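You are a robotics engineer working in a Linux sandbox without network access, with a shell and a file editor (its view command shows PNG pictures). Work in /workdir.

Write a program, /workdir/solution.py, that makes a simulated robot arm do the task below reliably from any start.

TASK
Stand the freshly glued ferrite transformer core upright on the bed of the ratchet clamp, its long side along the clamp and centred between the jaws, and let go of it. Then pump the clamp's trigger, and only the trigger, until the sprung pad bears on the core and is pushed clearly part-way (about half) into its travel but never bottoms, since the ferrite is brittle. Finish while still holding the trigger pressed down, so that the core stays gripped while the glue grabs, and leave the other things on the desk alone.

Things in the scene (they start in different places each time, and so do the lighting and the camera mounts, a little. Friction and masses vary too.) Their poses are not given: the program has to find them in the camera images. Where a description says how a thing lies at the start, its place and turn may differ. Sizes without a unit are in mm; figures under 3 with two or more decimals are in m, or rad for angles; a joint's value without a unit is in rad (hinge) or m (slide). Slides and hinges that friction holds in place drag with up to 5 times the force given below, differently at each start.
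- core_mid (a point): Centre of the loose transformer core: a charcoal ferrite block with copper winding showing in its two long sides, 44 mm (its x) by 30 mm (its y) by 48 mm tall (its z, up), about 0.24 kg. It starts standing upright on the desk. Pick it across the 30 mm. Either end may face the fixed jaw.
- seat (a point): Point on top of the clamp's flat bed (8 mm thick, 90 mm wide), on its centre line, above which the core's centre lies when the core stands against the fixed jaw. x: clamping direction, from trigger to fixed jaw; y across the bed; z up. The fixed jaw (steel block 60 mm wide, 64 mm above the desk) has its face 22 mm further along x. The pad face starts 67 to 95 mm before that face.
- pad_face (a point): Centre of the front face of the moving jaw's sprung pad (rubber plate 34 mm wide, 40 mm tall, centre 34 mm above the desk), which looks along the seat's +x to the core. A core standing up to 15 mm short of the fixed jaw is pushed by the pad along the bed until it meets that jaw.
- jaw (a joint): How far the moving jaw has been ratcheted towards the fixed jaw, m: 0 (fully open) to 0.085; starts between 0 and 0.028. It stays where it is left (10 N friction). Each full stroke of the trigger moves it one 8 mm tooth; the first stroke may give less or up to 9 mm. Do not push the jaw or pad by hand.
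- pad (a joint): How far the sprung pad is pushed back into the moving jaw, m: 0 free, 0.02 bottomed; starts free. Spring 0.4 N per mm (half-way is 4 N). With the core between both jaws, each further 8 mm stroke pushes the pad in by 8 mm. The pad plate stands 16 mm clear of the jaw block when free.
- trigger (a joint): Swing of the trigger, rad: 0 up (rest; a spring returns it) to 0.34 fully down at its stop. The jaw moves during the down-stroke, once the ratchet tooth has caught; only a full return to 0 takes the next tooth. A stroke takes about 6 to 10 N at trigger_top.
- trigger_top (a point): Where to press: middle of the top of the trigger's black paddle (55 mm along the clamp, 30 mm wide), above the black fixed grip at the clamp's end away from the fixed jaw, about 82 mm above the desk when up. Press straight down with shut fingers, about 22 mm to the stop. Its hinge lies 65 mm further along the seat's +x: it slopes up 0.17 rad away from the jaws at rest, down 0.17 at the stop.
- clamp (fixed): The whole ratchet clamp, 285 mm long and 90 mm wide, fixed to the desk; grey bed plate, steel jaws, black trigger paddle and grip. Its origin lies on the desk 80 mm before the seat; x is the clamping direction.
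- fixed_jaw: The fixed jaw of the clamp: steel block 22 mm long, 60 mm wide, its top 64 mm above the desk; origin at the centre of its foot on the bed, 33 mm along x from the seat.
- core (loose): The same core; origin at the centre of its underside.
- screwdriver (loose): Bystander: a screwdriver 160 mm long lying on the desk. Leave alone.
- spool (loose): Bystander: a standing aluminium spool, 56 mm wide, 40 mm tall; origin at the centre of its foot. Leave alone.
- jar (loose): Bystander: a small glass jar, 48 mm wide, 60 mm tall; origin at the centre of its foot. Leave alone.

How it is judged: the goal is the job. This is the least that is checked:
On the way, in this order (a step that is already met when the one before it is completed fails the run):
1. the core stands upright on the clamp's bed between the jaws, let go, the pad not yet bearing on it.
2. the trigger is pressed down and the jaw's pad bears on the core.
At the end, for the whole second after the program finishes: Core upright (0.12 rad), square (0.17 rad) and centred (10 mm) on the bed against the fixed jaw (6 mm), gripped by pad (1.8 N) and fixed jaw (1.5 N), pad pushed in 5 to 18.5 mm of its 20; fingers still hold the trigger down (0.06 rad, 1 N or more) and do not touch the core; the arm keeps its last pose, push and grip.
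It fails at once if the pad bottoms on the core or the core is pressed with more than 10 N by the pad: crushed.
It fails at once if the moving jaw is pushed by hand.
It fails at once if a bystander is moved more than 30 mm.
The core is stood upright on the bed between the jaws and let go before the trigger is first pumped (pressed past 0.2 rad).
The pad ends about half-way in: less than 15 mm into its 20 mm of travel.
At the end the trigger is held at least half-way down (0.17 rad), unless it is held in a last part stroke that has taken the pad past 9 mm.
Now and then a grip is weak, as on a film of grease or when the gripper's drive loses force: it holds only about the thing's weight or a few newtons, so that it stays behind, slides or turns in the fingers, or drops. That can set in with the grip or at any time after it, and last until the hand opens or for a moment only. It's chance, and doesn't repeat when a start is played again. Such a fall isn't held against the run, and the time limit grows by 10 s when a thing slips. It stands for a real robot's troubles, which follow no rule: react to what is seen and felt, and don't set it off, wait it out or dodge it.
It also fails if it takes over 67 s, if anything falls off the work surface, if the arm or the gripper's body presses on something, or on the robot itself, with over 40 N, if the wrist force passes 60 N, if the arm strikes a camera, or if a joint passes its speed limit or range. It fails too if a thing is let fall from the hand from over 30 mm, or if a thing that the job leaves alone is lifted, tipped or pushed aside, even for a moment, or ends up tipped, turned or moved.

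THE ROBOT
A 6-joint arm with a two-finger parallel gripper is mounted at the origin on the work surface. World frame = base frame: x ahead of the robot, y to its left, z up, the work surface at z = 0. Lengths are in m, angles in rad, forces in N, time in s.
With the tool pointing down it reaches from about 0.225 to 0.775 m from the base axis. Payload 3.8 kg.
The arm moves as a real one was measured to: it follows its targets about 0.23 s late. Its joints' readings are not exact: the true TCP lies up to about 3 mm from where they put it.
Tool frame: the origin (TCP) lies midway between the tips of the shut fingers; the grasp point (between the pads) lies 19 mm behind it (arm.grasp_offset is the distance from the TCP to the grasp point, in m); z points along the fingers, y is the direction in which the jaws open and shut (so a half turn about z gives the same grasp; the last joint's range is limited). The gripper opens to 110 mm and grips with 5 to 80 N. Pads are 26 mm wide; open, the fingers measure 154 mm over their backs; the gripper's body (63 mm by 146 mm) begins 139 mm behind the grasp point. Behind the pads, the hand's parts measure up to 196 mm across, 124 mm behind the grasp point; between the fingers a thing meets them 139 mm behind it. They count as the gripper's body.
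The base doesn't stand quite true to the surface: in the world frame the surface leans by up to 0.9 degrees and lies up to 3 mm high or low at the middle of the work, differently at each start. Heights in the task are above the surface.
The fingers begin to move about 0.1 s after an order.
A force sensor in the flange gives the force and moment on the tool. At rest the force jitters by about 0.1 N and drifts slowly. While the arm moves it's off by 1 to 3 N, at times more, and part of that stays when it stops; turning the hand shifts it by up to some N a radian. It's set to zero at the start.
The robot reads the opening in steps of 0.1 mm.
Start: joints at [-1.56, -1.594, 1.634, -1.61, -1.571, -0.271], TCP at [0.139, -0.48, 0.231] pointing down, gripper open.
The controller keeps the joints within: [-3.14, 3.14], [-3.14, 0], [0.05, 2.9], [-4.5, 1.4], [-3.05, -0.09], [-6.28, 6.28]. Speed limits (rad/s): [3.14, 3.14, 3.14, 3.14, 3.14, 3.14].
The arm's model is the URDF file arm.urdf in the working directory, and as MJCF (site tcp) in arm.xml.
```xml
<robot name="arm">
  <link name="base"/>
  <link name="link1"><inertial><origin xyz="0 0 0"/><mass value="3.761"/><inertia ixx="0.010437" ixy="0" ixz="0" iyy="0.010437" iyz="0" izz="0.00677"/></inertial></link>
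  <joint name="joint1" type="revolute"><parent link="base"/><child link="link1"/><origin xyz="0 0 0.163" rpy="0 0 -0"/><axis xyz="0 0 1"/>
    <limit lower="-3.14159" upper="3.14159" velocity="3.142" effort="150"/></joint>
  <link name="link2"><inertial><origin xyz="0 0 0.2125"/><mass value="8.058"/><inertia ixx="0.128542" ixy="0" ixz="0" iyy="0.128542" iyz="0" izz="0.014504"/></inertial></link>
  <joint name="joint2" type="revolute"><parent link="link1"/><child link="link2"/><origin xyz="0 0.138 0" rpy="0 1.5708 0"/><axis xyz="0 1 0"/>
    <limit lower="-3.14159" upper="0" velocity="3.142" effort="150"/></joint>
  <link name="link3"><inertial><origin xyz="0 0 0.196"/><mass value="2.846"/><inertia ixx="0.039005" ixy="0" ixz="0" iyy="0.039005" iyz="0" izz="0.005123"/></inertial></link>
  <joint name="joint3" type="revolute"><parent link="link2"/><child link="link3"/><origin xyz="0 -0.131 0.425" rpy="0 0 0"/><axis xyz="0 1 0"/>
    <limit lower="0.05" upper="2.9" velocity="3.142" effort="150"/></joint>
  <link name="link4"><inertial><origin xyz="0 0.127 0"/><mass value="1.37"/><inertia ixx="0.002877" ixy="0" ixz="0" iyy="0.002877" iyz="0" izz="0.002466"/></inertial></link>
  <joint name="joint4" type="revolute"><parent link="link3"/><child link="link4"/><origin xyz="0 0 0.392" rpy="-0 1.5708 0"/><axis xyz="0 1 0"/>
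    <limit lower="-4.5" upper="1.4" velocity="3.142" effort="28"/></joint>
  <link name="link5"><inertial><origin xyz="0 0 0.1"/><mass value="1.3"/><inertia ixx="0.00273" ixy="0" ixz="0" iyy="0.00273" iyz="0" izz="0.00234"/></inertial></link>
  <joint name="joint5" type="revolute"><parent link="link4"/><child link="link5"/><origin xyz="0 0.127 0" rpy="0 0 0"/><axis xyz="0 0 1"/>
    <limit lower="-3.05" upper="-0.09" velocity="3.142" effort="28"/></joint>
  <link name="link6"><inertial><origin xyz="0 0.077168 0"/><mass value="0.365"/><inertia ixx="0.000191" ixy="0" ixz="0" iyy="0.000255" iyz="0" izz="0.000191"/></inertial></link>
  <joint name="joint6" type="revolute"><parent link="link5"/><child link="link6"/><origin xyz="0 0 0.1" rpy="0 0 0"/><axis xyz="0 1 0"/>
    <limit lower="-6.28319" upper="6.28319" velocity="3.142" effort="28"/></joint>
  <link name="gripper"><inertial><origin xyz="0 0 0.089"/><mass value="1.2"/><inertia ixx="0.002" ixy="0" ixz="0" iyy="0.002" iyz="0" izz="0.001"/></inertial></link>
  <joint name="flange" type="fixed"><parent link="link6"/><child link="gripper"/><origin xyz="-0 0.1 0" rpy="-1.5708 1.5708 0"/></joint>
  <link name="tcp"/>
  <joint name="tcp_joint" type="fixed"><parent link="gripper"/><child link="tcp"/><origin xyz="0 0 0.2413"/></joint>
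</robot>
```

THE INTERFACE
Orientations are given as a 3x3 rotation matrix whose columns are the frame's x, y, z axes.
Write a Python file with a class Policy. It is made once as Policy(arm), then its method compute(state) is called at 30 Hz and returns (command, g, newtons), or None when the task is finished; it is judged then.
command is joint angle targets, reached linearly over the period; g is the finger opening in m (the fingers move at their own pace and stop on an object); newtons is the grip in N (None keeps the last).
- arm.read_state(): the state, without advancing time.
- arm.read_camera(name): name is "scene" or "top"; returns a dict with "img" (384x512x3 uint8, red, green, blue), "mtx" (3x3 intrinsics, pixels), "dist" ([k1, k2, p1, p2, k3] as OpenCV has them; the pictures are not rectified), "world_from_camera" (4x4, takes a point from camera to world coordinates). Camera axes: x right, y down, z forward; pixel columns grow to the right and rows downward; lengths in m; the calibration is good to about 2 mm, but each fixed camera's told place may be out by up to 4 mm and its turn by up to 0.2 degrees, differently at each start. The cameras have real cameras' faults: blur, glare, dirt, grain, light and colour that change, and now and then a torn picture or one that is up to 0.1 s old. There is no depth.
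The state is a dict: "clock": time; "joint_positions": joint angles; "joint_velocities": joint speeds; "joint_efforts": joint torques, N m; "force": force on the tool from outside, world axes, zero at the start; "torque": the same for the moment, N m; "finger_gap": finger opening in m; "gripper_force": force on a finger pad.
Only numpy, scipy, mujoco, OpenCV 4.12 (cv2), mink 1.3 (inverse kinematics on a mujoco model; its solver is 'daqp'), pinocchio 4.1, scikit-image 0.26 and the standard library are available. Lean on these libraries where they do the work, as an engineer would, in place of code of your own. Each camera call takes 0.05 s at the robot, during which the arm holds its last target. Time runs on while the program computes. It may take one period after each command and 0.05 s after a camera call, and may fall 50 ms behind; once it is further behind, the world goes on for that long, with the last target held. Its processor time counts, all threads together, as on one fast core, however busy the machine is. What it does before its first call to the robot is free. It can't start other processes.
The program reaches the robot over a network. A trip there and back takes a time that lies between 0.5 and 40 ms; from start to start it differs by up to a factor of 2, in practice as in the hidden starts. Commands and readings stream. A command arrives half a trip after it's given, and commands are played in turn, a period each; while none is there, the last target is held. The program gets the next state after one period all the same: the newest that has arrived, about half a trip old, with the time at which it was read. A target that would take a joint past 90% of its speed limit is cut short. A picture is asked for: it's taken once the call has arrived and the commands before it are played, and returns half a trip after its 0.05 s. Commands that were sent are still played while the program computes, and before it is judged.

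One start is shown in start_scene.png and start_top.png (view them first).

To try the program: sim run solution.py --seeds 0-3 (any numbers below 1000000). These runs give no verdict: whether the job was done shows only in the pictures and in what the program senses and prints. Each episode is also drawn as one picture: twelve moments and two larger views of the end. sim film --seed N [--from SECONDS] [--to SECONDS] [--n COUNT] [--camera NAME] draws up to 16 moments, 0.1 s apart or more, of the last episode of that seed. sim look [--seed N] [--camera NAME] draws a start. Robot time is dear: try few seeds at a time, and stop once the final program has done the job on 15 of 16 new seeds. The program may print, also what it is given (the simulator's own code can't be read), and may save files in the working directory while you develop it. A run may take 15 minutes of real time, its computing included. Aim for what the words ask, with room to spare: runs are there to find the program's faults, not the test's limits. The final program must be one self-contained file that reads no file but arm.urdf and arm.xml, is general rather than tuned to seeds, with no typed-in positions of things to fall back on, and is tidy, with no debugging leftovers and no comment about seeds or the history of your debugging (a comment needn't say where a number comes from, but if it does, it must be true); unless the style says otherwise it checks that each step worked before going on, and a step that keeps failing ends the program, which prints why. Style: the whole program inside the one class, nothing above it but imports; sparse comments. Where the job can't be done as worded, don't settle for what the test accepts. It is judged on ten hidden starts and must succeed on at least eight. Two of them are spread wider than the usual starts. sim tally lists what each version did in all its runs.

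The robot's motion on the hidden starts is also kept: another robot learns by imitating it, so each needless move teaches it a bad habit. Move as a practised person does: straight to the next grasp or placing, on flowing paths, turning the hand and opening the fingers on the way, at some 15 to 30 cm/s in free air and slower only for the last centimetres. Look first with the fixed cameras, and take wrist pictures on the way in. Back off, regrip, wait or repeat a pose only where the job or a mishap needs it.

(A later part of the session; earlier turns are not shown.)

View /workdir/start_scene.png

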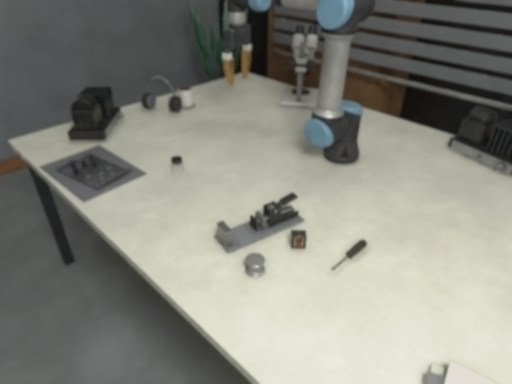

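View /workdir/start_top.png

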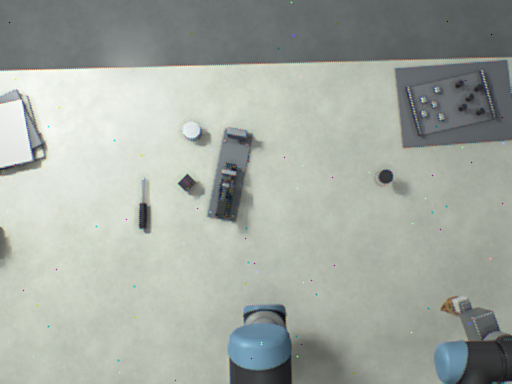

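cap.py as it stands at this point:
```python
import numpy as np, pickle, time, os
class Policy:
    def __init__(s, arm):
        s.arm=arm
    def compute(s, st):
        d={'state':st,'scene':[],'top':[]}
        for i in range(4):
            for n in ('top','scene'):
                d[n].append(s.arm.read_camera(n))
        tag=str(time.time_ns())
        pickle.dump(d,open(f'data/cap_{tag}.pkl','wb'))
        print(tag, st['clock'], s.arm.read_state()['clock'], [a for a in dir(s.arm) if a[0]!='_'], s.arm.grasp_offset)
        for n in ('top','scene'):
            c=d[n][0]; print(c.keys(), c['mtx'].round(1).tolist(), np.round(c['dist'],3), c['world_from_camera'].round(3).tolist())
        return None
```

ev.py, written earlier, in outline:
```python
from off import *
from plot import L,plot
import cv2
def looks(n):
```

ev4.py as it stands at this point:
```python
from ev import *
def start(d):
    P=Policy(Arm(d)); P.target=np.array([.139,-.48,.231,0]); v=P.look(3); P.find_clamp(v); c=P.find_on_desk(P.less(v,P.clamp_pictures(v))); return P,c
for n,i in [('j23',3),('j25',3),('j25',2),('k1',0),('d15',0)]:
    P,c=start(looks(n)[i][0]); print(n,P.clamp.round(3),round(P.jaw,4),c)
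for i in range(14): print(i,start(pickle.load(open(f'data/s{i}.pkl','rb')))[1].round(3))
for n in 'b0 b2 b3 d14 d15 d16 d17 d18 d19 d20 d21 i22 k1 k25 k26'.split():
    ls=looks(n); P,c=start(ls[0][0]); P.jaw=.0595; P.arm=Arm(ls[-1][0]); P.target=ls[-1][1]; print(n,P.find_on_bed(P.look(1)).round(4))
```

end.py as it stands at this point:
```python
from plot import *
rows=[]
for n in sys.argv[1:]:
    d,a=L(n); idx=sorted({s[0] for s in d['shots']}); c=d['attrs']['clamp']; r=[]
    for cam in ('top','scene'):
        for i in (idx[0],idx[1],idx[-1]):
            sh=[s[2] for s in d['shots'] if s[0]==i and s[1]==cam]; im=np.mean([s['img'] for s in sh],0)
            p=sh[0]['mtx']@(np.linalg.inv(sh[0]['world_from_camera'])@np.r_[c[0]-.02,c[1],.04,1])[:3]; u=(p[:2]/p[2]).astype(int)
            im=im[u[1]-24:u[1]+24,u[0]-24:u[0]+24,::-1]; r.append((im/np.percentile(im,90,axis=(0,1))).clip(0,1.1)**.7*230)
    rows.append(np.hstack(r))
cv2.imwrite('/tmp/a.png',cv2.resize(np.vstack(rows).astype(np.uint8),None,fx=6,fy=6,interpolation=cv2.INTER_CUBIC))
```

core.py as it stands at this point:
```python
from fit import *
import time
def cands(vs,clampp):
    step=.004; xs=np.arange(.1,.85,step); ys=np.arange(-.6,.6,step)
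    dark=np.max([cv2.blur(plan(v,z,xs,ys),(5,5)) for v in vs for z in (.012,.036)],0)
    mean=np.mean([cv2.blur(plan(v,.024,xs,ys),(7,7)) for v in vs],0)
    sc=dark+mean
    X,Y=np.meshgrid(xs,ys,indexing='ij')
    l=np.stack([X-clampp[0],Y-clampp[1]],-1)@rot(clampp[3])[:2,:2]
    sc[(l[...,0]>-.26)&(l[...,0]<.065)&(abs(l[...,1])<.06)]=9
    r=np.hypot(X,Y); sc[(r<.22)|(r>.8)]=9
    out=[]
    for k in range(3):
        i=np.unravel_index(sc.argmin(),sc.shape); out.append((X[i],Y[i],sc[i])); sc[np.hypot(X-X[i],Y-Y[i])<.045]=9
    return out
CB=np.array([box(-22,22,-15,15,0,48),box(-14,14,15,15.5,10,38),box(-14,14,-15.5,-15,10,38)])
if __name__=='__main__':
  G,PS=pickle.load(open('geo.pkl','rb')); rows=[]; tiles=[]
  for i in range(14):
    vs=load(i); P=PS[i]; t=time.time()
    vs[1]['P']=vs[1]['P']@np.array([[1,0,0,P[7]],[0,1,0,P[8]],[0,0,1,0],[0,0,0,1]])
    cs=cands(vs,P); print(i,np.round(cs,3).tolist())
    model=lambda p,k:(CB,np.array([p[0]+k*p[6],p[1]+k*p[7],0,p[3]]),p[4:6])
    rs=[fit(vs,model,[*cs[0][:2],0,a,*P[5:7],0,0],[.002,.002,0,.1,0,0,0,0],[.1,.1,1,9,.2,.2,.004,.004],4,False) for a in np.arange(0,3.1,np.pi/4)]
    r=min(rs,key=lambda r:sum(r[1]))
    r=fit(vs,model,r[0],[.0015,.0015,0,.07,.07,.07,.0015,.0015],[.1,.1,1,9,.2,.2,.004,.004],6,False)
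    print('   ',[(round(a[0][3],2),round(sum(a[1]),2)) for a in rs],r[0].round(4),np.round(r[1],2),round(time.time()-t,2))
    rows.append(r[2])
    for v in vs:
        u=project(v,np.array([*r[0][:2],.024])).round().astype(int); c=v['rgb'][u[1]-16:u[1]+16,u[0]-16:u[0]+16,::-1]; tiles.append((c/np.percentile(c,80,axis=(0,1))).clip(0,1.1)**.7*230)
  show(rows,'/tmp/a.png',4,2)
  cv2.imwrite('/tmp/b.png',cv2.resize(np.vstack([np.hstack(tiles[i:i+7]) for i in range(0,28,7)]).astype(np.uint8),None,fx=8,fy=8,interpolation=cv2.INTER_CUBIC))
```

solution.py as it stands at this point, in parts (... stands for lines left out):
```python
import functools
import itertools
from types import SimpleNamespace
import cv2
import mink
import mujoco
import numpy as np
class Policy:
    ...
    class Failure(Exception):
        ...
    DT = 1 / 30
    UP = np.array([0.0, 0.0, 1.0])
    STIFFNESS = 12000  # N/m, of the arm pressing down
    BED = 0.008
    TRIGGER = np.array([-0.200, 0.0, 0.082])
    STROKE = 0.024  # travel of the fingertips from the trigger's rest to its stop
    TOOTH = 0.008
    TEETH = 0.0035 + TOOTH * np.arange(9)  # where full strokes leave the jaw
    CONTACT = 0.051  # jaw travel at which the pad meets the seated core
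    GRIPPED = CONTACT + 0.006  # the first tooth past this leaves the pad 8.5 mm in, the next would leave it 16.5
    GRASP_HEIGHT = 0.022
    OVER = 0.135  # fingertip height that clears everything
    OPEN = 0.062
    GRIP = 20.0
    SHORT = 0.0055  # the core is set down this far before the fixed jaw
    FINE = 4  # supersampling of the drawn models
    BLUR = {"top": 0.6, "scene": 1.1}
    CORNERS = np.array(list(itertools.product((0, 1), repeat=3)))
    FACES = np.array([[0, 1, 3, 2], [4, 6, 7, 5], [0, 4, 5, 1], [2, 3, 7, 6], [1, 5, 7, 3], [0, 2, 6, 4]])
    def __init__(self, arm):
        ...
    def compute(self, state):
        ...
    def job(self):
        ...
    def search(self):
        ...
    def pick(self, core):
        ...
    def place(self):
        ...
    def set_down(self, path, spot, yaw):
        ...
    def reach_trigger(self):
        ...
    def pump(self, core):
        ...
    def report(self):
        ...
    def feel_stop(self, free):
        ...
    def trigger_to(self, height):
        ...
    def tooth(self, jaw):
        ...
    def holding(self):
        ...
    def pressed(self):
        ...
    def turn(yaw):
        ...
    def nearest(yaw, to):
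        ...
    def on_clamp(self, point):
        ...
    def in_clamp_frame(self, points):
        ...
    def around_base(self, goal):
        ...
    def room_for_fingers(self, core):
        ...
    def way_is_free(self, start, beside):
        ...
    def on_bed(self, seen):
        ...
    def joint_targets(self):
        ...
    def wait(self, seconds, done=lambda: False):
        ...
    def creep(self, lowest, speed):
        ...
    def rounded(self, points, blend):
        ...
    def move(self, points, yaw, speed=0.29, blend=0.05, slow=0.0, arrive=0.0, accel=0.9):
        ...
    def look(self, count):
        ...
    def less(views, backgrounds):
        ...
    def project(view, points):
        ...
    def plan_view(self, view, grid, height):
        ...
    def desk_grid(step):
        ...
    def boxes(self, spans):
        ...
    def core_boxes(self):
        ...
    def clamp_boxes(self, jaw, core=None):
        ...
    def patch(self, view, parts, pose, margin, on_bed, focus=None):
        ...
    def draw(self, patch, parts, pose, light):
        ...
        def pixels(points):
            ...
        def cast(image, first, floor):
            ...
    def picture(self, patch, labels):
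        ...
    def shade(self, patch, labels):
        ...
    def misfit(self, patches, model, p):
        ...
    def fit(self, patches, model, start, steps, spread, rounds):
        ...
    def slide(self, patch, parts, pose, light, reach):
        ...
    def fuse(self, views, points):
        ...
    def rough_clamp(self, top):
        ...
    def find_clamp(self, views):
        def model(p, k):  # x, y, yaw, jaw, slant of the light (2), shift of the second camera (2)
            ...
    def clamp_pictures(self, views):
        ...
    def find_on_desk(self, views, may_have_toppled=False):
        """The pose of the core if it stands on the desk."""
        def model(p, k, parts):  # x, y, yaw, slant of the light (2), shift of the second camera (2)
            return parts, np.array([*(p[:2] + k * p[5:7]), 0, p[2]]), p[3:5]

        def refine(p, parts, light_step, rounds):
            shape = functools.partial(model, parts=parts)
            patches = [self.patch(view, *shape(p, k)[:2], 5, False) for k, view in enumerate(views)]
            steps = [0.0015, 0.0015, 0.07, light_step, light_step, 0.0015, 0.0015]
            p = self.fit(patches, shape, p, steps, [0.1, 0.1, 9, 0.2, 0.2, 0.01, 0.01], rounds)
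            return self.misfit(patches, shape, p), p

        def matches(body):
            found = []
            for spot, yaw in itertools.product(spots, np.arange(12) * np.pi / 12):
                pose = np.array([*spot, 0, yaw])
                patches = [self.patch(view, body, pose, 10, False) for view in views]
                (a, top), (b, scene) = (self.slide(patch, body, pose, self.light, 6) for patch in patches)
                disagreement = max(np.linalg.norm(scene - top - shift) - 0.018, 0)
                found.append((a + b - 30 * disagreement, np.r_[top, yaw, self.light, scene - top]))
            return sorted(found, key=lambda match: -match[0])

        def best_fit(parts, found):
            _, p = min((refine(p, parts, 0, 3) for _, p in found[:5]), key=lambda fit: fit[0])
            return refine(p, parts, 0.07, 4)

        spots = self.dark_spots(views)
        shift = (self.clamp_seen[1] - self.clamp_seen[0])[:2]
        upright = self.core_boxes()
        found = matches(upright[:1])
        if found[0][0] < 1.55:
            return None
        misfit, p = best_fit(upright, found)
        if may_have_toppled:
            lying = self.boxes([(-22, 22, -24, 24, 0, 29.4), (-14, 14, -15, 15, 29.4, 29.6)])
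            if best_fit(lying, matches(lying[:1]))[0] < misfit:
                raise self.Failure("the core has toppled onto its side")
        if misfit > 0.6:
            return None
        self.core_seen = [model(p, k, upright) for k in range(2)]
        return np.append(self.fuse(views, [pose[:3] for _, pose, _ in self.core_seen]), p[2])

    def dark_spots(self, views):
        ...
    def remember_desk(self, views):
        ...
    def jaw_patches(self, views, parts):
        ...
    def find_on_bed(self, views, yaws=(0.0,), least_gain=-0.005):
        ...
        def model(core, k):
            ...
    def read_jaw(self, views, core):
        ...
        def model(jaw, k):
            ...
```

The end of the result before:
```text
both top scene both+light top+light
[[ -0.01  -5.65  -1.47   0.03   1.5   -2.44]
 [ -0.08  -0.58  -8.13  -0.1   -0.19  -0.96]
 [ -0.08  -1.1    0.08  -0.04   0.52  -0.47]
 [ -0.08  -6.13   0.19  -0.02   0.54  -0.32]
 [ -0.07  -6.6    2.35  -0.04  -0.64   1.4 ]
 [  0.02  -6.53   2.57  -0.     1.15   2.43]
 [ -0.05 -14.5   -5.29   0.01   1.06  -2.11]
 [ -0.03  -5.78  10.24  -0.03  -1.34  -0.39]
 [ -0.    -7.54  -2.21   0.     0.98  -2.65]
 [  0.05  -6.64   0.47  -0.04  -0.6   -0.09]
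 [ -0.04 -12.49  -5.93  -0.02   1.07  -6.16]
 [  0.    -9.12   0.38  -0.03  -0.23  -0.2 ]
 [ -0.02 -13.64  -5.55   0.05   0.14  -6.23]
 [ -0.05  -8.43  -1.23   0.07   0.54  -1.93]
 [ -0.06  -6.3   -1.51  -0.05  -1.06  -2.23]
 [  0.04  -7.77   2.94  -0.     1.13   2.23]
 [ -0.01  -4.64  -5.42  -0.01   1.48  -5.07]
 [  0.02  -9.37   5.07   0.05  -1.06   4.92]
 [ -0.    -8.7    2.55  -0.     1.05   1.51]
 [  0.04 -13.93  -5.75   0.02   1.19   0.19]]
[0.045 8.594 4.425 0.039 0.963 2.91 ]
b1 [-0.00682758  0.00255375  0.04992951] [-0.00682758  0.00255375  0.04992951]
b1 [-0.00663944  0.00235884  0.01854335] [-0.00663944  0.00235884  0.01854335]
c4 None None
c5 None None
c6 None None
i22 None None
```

```bash
cd /workdir; sim run solution.py --seeds 300-307 | grep -v "printed"
```

```text
seed 300: ran (20.45 s, 0.64 s of it while the program computed)
  peaks (forces smoothed over 0.04 s; joint_speed as a share of its limit): {'wrist_N': 26.33, 'joint_speed': 0.3}
    Clamped: pad 8.5 mm in, core -0.7 mm off centre and turned -0.01 rad, trigger held with 17 N.
seed 301: ran (21.12 s, 0.64 s of it while the program computed)
  peaks (forces smoothed over 0.04 s; joint_speed as a share of its limit): {'wrist_N': 25.1, 'joint_speed': 0.61}
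    Clamped: pad 8.5 mm in, core -3.2 mm off centre and turned +0.03 rad, trigger held with 15 N.
seed 302: ran (20.08 s, 0.54 s of it while the program computed)
  peaks (forces smoothed over 0.04 s; joint_speed as a share of its limit): {'wrist_N': 24.52, 'joint_speed': 0.3}
    Clamped: pad 8.5 mm in, core -1.1 mm off centre and turned +0.01 rad, trigger held with 14 N.
seed 303: ran (22.42 s, 0.38 s of it while the program computed)
  peaks (forces smoothed over 0.04 s; joint_speed as a share of its limit): {'wrist_N': 25.41, 'joint_speed': 0.29}
    Clamped: pad 8.5 mm in, core -2.2 mm off centre and turned +0.00 rad, trigger held with 16 N.
seed 304: ran (22.66 s, 0.56 s of it while the program computed)
  peaks (forces smoothed over 0.04 s; joint_speed as a share of its limit): {'wrist_N': 26.87, 'joint_speed': 0.31}
    Clamped: pad 8.5 mm in, core +0.1 mm off centre and turned +0.04 rad, trigger held with 17 N.
seed 305: ran (21.02 s, 0.52 s of it while the program computed)
  peaks (forces smoothed over 0.04 s; joint_speed as a share of its limit): {'wrist_N': 24.89, 'joint_speed': 0.3}
    Clamped: pad 8.5 mm in, core +1.8 mm off centre and turned -0.01 rad, trigger held with 15 N.
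seed 306: ran (2.07 s, 0.42 s of it while the program computed)
  peaks (forces smoothed over 0.04 s; joint_speed as a share of its limit): {'wrist_N': 0.03, 'joint_speed': 0.0}
    Stopped: the core is not in sight
seed 307: ran (18.82 s, 0.62 s of it while the program computed)
  peaks (forces smoothed over 0.04 s; joint_speed as a share of its limit): {'wrist_N': 24.69, 'joint_speed': 0.43}
    Clamped: pad 8.5 mm in, core +6.0 mm off centre and turned -0.04 rad, trigger held with 14 N.
seed 300 drawn, picture: /workdir/pics/film_73_300.png
seed 301 drawn, picture: /workdir/pics/film_73_301.png
seed 302 drawn, picture: /workdir/pics/film_73_302.png
seed 303 drawn, picture: /workdir/pics/film_73_303.png
seed 304 drawn, picture: /workdir/pics/film_73_304.png
seed 305 drawn, picture: /workdir/pics/film_73_305.png
seed 307 drawn, picture: /workdir/pics/film_73_307.png
8 run
```

```bash
cd /workdir; cat > cap.py <<'E'
import pickle, time
class Policy:
    def __init__(s, arm): s.arm=arm
    def compute(s, st):
        d={n:[s.arm.read_camera(n) for i in range(3)] for n in ('scene','top')}
        f=f'data/cap_{time.time_ns()}.pkl'; pickle.dump(d,open(f,'wb')); print('LOG',f)
E
sim run cap.py --seeds 306,400-438 | awk '/^seed/{s=$2; sub(":","",s)} /LOG/{system("mv " $2 " data/s" s ".pkl")}'
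cat > ev7.py <<'E'
from ev import *
from multiprocessing import Pool
import glob,re
src=open('solution.py').read().replace("        if found[0][0] < 1.55:","        self.dbg=[spots,found]\n        if 0:").replace("        if misfit > 0.6:","        self.dbg+=[misfit,p]\n        if 0:")
ns={}; exec(src,ns); Pol=ns['Policy']
def one(i):
    d=pickle.load(open(f'data/s{i}.pkl','rb')); P=Pol(Arm(d)); P.target=np.array([.139,-.48,.231,0]); v=P.look(3); P.find_clamp(v); c=P.find_on_desk(P.less(v,P.clamp_pictures(v)))
    spots,found,m,p=P.dbg; other=max([s for s,q in found if np.linalg.norm(q[:2]-p[:2])>.04],default=0)
    rank=int(np.argmin(np.linalg.norm(np.array(spots)-p[:2],axis=1)))
    t=[]
    for k,n in enumerate(('top','scene')):
        im=np.mean([s['img'] for s in d[n]],0)[...,::-1]; im=(im/np.percentile(im,75)*200).clip(0,255).astype(np.uint8); im=cv2.resize(im,None,fx=2,fy=2,interpolation=cv2.INTER_CUBIC)
        for parts,pose in ((P.core_seen[k][0][:1],P.core_seen[k][1]),(P.clamp_boxes(P.jaw)[[0,4]],P.clamp_seen[k])):
            for b in parts@P.turn(pose[3]).T+pose[:3]: cv2.polylines(im,[np.round((P.project(v[k],b[P.FACES[4]])+.5)*2-.5).astype(np.int32)],True,(0,0,255))
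        t.append(im[200:560,200:780] if k==0 else im[300:660,300:860])
    cv2.putText(t[0],str(i),(5,25),0,.9,(255,0,0),2)
    return f'{i} clamp {P.clamp.round(3)} jaw {P.jaw*1e3:.1f} shift {((P.clamp_seen[1]-P.clamp_seen[0])[:2]*1e3).round(0)} core {c.round(3)} shift {(p[5:]*1e3).round(0)} score {found[0][0]:.2f} other {other:.2f} misfit {m:.2f} rank {rank}',t
ids=[306]+list(range(400,439))+(list(range(14)) if len(sys.argv)>1 else [])
with Pool(4) as p: R=p.map(one,ids)
for r in R: print(r[0])
cv2.imwrite('/tmp/a.png',cv2.resize(np.hstack(R[0][1]),None,fx=1.6,fy=1.6))
cv2.imwrite('/tmp/b.png',cv2.resize(np.vstack([np.hstack([r[1][0] for r in R[i:i+5]]) for i in range(0,40,5)]),None,fx=.68,fy=.68,interpolation=cv2.INTER_AREA))
E
export OMP_NUM_THREADS=1 OPENBLAS_NUM_THREADS=1; python3 ev7.py
```

View /tmp/a.png

View /tmp/b.png

```text
306 clamp [ 0.686 -0.027 -0.     0.287] jaw 5.6 shift [3. 1.] core [0.611 0.178 0.    2.594] shift [ 0. -4.] score 1.64 other 1.54 misfit 0.60 rank 0
400 clamp [ 0.663  0.02   0.    -0.092] jaw 2.7 shift [-6.  2.] core [0.512 0.228 0.    0.783] shift [-6. -0.] score 1.96 other 1.39 misfit 0.15 rank 0
401 clamp [ 0.667 -0.087 -0.001  0.289] jaw 17.9 shift [6. 7.] core [ 0.487  0.323 -0.     0.472] shift [ 1. -0.] score 1.93 other 1.53 misfit 0.16 rank 1
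402 clamp [ 0.656 -0.031  0.    -0.144] jaw 20.1 shift [-0. -6.] core [0.484 0.284 0.    0.505] shift [ 2. -6.] score 1.93 other 1.49 misfit 0.20 rank 0
403 clamp [ 0.679  0.064 -0.     0.321] jaw 20.7 shift [-0.  5.] core [ 0.565  0.312 -0.     1.482] shift [1. 4.] score 1.94 other 1.43 misfit 0.22 rank 0
404 clamp [ 0.628 -0.075 -0.002  0.043] jaw 8.8 shift [15. 11.] core [ 0.541  0.1   -0.001  1.635] shift [14.  6.] score 1.95 other 1.51 misfit 0.16 rank 0
405 clamp [ 0.667 -0.068 -0.     0.305] jaw 2.1 shift [-1.  7.] core [ 0.615  0.309 -0.     2.243] shift [0. 4.] score 1.88 other 1.55 misfit 0.21 rank 1
406 clamp [ 0.625 -0.132 -0.    -0.   ] jaw 9.7 shift [-1.  9.] core [ 0.649  0.166 -0.     1.537] shift [1. 7.] score 1.93 other 1.49 misfit 0.18 rank 0
407 clamp [ 0.622 -0.075 -0.    -0.003] jaw 0.2 shift [-1.  1.] core [ 0.518  0.266 -0.     1.444] shift [1. 1.] score 1.94 other 1.53 misfit 0.20 rank 1
408 clamp [ 0.585 -0.25  -0.001 -0.382] jaw 5.5 shift [ 4. 18.] core [ 0.385  0.345 -0.001  1.913] shift [-2. 12.] score 1.94 other 1.50 misfit 0.22 rank 0
409 clamp [ 0.621 -0.068 -0.001  0.299] jaw 6.0 shift [12.  6.] core [ 0.458  0.193 -0.001  0.112] shift [13.  4.] score 1.94 other 1.40 misfit 0.13 rank 0
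410 clamp [ 0.662  0.049  0.001 -0.036] jaw 19.3 shift [ -3. -12.] core [0.525 0.285 0.001 1.833] shift [ -5. -13.] score 1.96 other 1.42 misfit 0.13 rank 1
411 clamp [ 0.479 -0.055 -0.001 -2.939] jaw 35.6 shift [20.  4.] core [ 0.482  0.095 -0.     2.176] shift [ 4. -1.] score 1.82 other 1.58 misfit 0.16 rank 0
412 clamp [ 0.641 -0.04  -0.001 -0.301] jaw 8.9 shift [7. 1.] core [0.435 0.214 0.    1.789] shift [ 1. -3.] score 1.92 other 1.54 misfit 0.17 rank 2
413 clamp [ 0.642 -0.154 -0.    -0.333] jaw 12.3 shift [ 3. -1.] core [0.577 0.272 0.    0.981] shift [-2. -4.] score 1.94 other 1.58 misfit 0.16 rank 0
414 clamp [ 0.614 -0.206 -0.     0.022] jaw 8.5 shift [-0.  5.] core [ 0.412  0.157 -0.     1.593] shift [1. 2.] score 1.92 other 1.46 misfit 0.20 rank 0
415 clamp [ 0.583 -0.173 -0.     0.04 ] jaw 7.9 shift [-0.  3.] core [0.611 0.26  0.    1.316] shift [-4.  1.] score 1.95 other 1.52 misfit 0.21 rank 0
416 clamp [ 0.62  -0.124 -0.001  0.081] jaw 11.0 shift [8. 1.] core [ 0.516  0.187 -0.     0.32 ] shift [ 7. -1.] score 1.94 other 1.46 misfit 0.15 rank 0
417 clamp [ 0.634 -0.088  0.001 -0.077] jaw 18.9 shift [-4. -5.] core [0.525 0.133 0.    2.233] shift [-0. -4.] score 1.93 other 1.47 misfit 0.15 rank 0
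418 clamp [ 0.621  0.032 -0.001 -0.161] jaw 27.0 shift [7. 2.] core [ 0.604  0.239 -0.     2.784] shift [6. 0.] score 1.93 other 1.49 misfit 0.24 rank 0
419 clamp [ 0.671 -0.107 -0.    -0.268] jaw 11.1 shift [-2.  6.] core [0.461 0.254 0.    0.526] shift [-3.  2.] score 1.94 other 1.48 misfit 0.18 rank 0
420 clamp [ 0.632  0.011 -0.001 -0.068] jaw 27.2 shift [6. 7.] core [ 0.469  0.308 -0.001  2.07 ] shift [12.  7.] score 1.95 other 1.50 misfit 0.26 rank 1
421 clamp [ 0.594 -0.235 -0.001  0.271] jaw 2.2 shift [5. 6.] core [ 0.54   0.227 -0.     1.794] shift [2. 3.] score 1.95 other 1.59 misfit 0.17 rank 0
422 clamp [ 0.628  0.041 -0.001 -0.202] jaw 27.7 shift [10.  8.] core [ 0.439  0.275 -0.001  2.511] shift [14.  8.] score 1.92 other 1.56 misfit 0.20 rank 1
423 clamp [ 0.597 -0.151 -0.     0.032] jaw 15.0 shift [1. 5.] core [ 0.527  0.216 -0.     2.889] shift [-1.  2.] score 1.95 other 1.49 misfit 0.15 rank 0
424 clamp [ 0.654 -0.157 -0.     0.237] jaw 11.3 shift [-2.  8.] core [0.543 0.209 0.    1.788] shift [-3.  3.] score 1.94 other 1.48 misfit 0.20 rank 0
425 clamp [ 0.635 -0.143  0.     0.186] jaw 6.6 shift [-3.  1.] core [0.585 0.09  0.    1.922] shift [-4.  1.] score 1.94 other 1.54 misfit 0.17 rank 0
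426 clamp [ 0.566 -0.229 -0.001 -0.114] jaw 17.7 shift [2. 8.] core [ 0.518  0.321 -0.001  2.538] shift [5. 9.] score 1.95 other 1.43 misfit 0.18 rank 1
427 clamp [ 0.647  0.061 -0.     0.144] jaw 3.0 shift [ 5. -0.] core [ 0.552  0.162 -0.     0.081] shift [ 4. -1.] score 1.92 other 1.46 misfit 0.18 rank 0
428 clamp [ 0.619 -0.081 -0.001 -0.14 ] jaw 24.0 shift [13.  8.] core [ 0.462  0.127 -0.001  2.834] shift [13.  6.] score 1.92 other 1.45 misfit 0.15 rank 0
429 clamp [ 0.529 -0.234  0.001  0.329] jaw 20.4 shift [-5. -7.] core [0.58  0.169 0.    0.711] shift [ 3. -4.] score 1.92 other 1.37 misfit 0.20 rank 0
430 clamp [ 0.646  0.039 -0.001  0.231] jaw 21.6 shift [4. 5.] core [ 0.431  0.214 -0.001  2.726] shift [5. 5.] score 1.92 other 1.49 misfit 0.22 rank 1
431 clamp [ 0.684 -0.058 -0.001  0.056] jaw 24.1 shift [8. 4.] core [ 0.343  0.36  -0.001  0.429] shift [10.  4.] score 1.92 other 1.49 misfit 0.18 rank 1
432 clamp [ 0.601 -0.138 -0.002  0.212] jaw 24.7 shift [18.  9.] core [ 0.493  0.151 -0.001  1.57 ] shift [15.  1.] score 1.92 other 1.42 misfit 0.17 rank 0
433 clamp [ 0.662  0.007 -0.     0.239] jaw 25.8 shift [3. 0.] core [ 0.475  0.085 -0.     1.402] shift [ 4. -3.] score 1.92 other 1.62 misfit 0.09 rank 1
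434 clamp [ 0.68  -0.049 -0.    -0.009] jaw 26.7 shift [-2.  7.] core [0.467 0.272 0.    1.518] shift [-4.  3.] score 1.95 other 1.49 misfit 0.21 rank 1
435 clamp [ 0.647 -0.193  0.001  0.002] jaw 24.4 shift [-8. -4.] core [0.544 0.283 0.    0.812] shift [-5. -1.] score 1.95 other 1.45 misfit 0.14 rank 0
436 clamp [ 0.655 -0.179 -0.     0.328] jaw 22.4 shift [1. 5.] core [0.457 0.202 0.    0.838] shift [-3. -2.] score 1.95 other 1.55 misfit 0.15 rank 1
437 clamp [ 0.213 -0.128  0.003 -0.959] jaw -2.7 shift [-55.  -9.] core [ 0.544  0.175 -0.001  2.253] shift [5. 4.] score 0.61 other 0.23 misfit 0.24 rank 0
438 clamp [ 0.631 -0.091  0.     0.283] jaw 24.0 shift [-6.  1.] core [0.67  0.18  0.    2.931] shift [-4.  0.] score 1.94 other 1.25 misfit 0.20 rank 0
```

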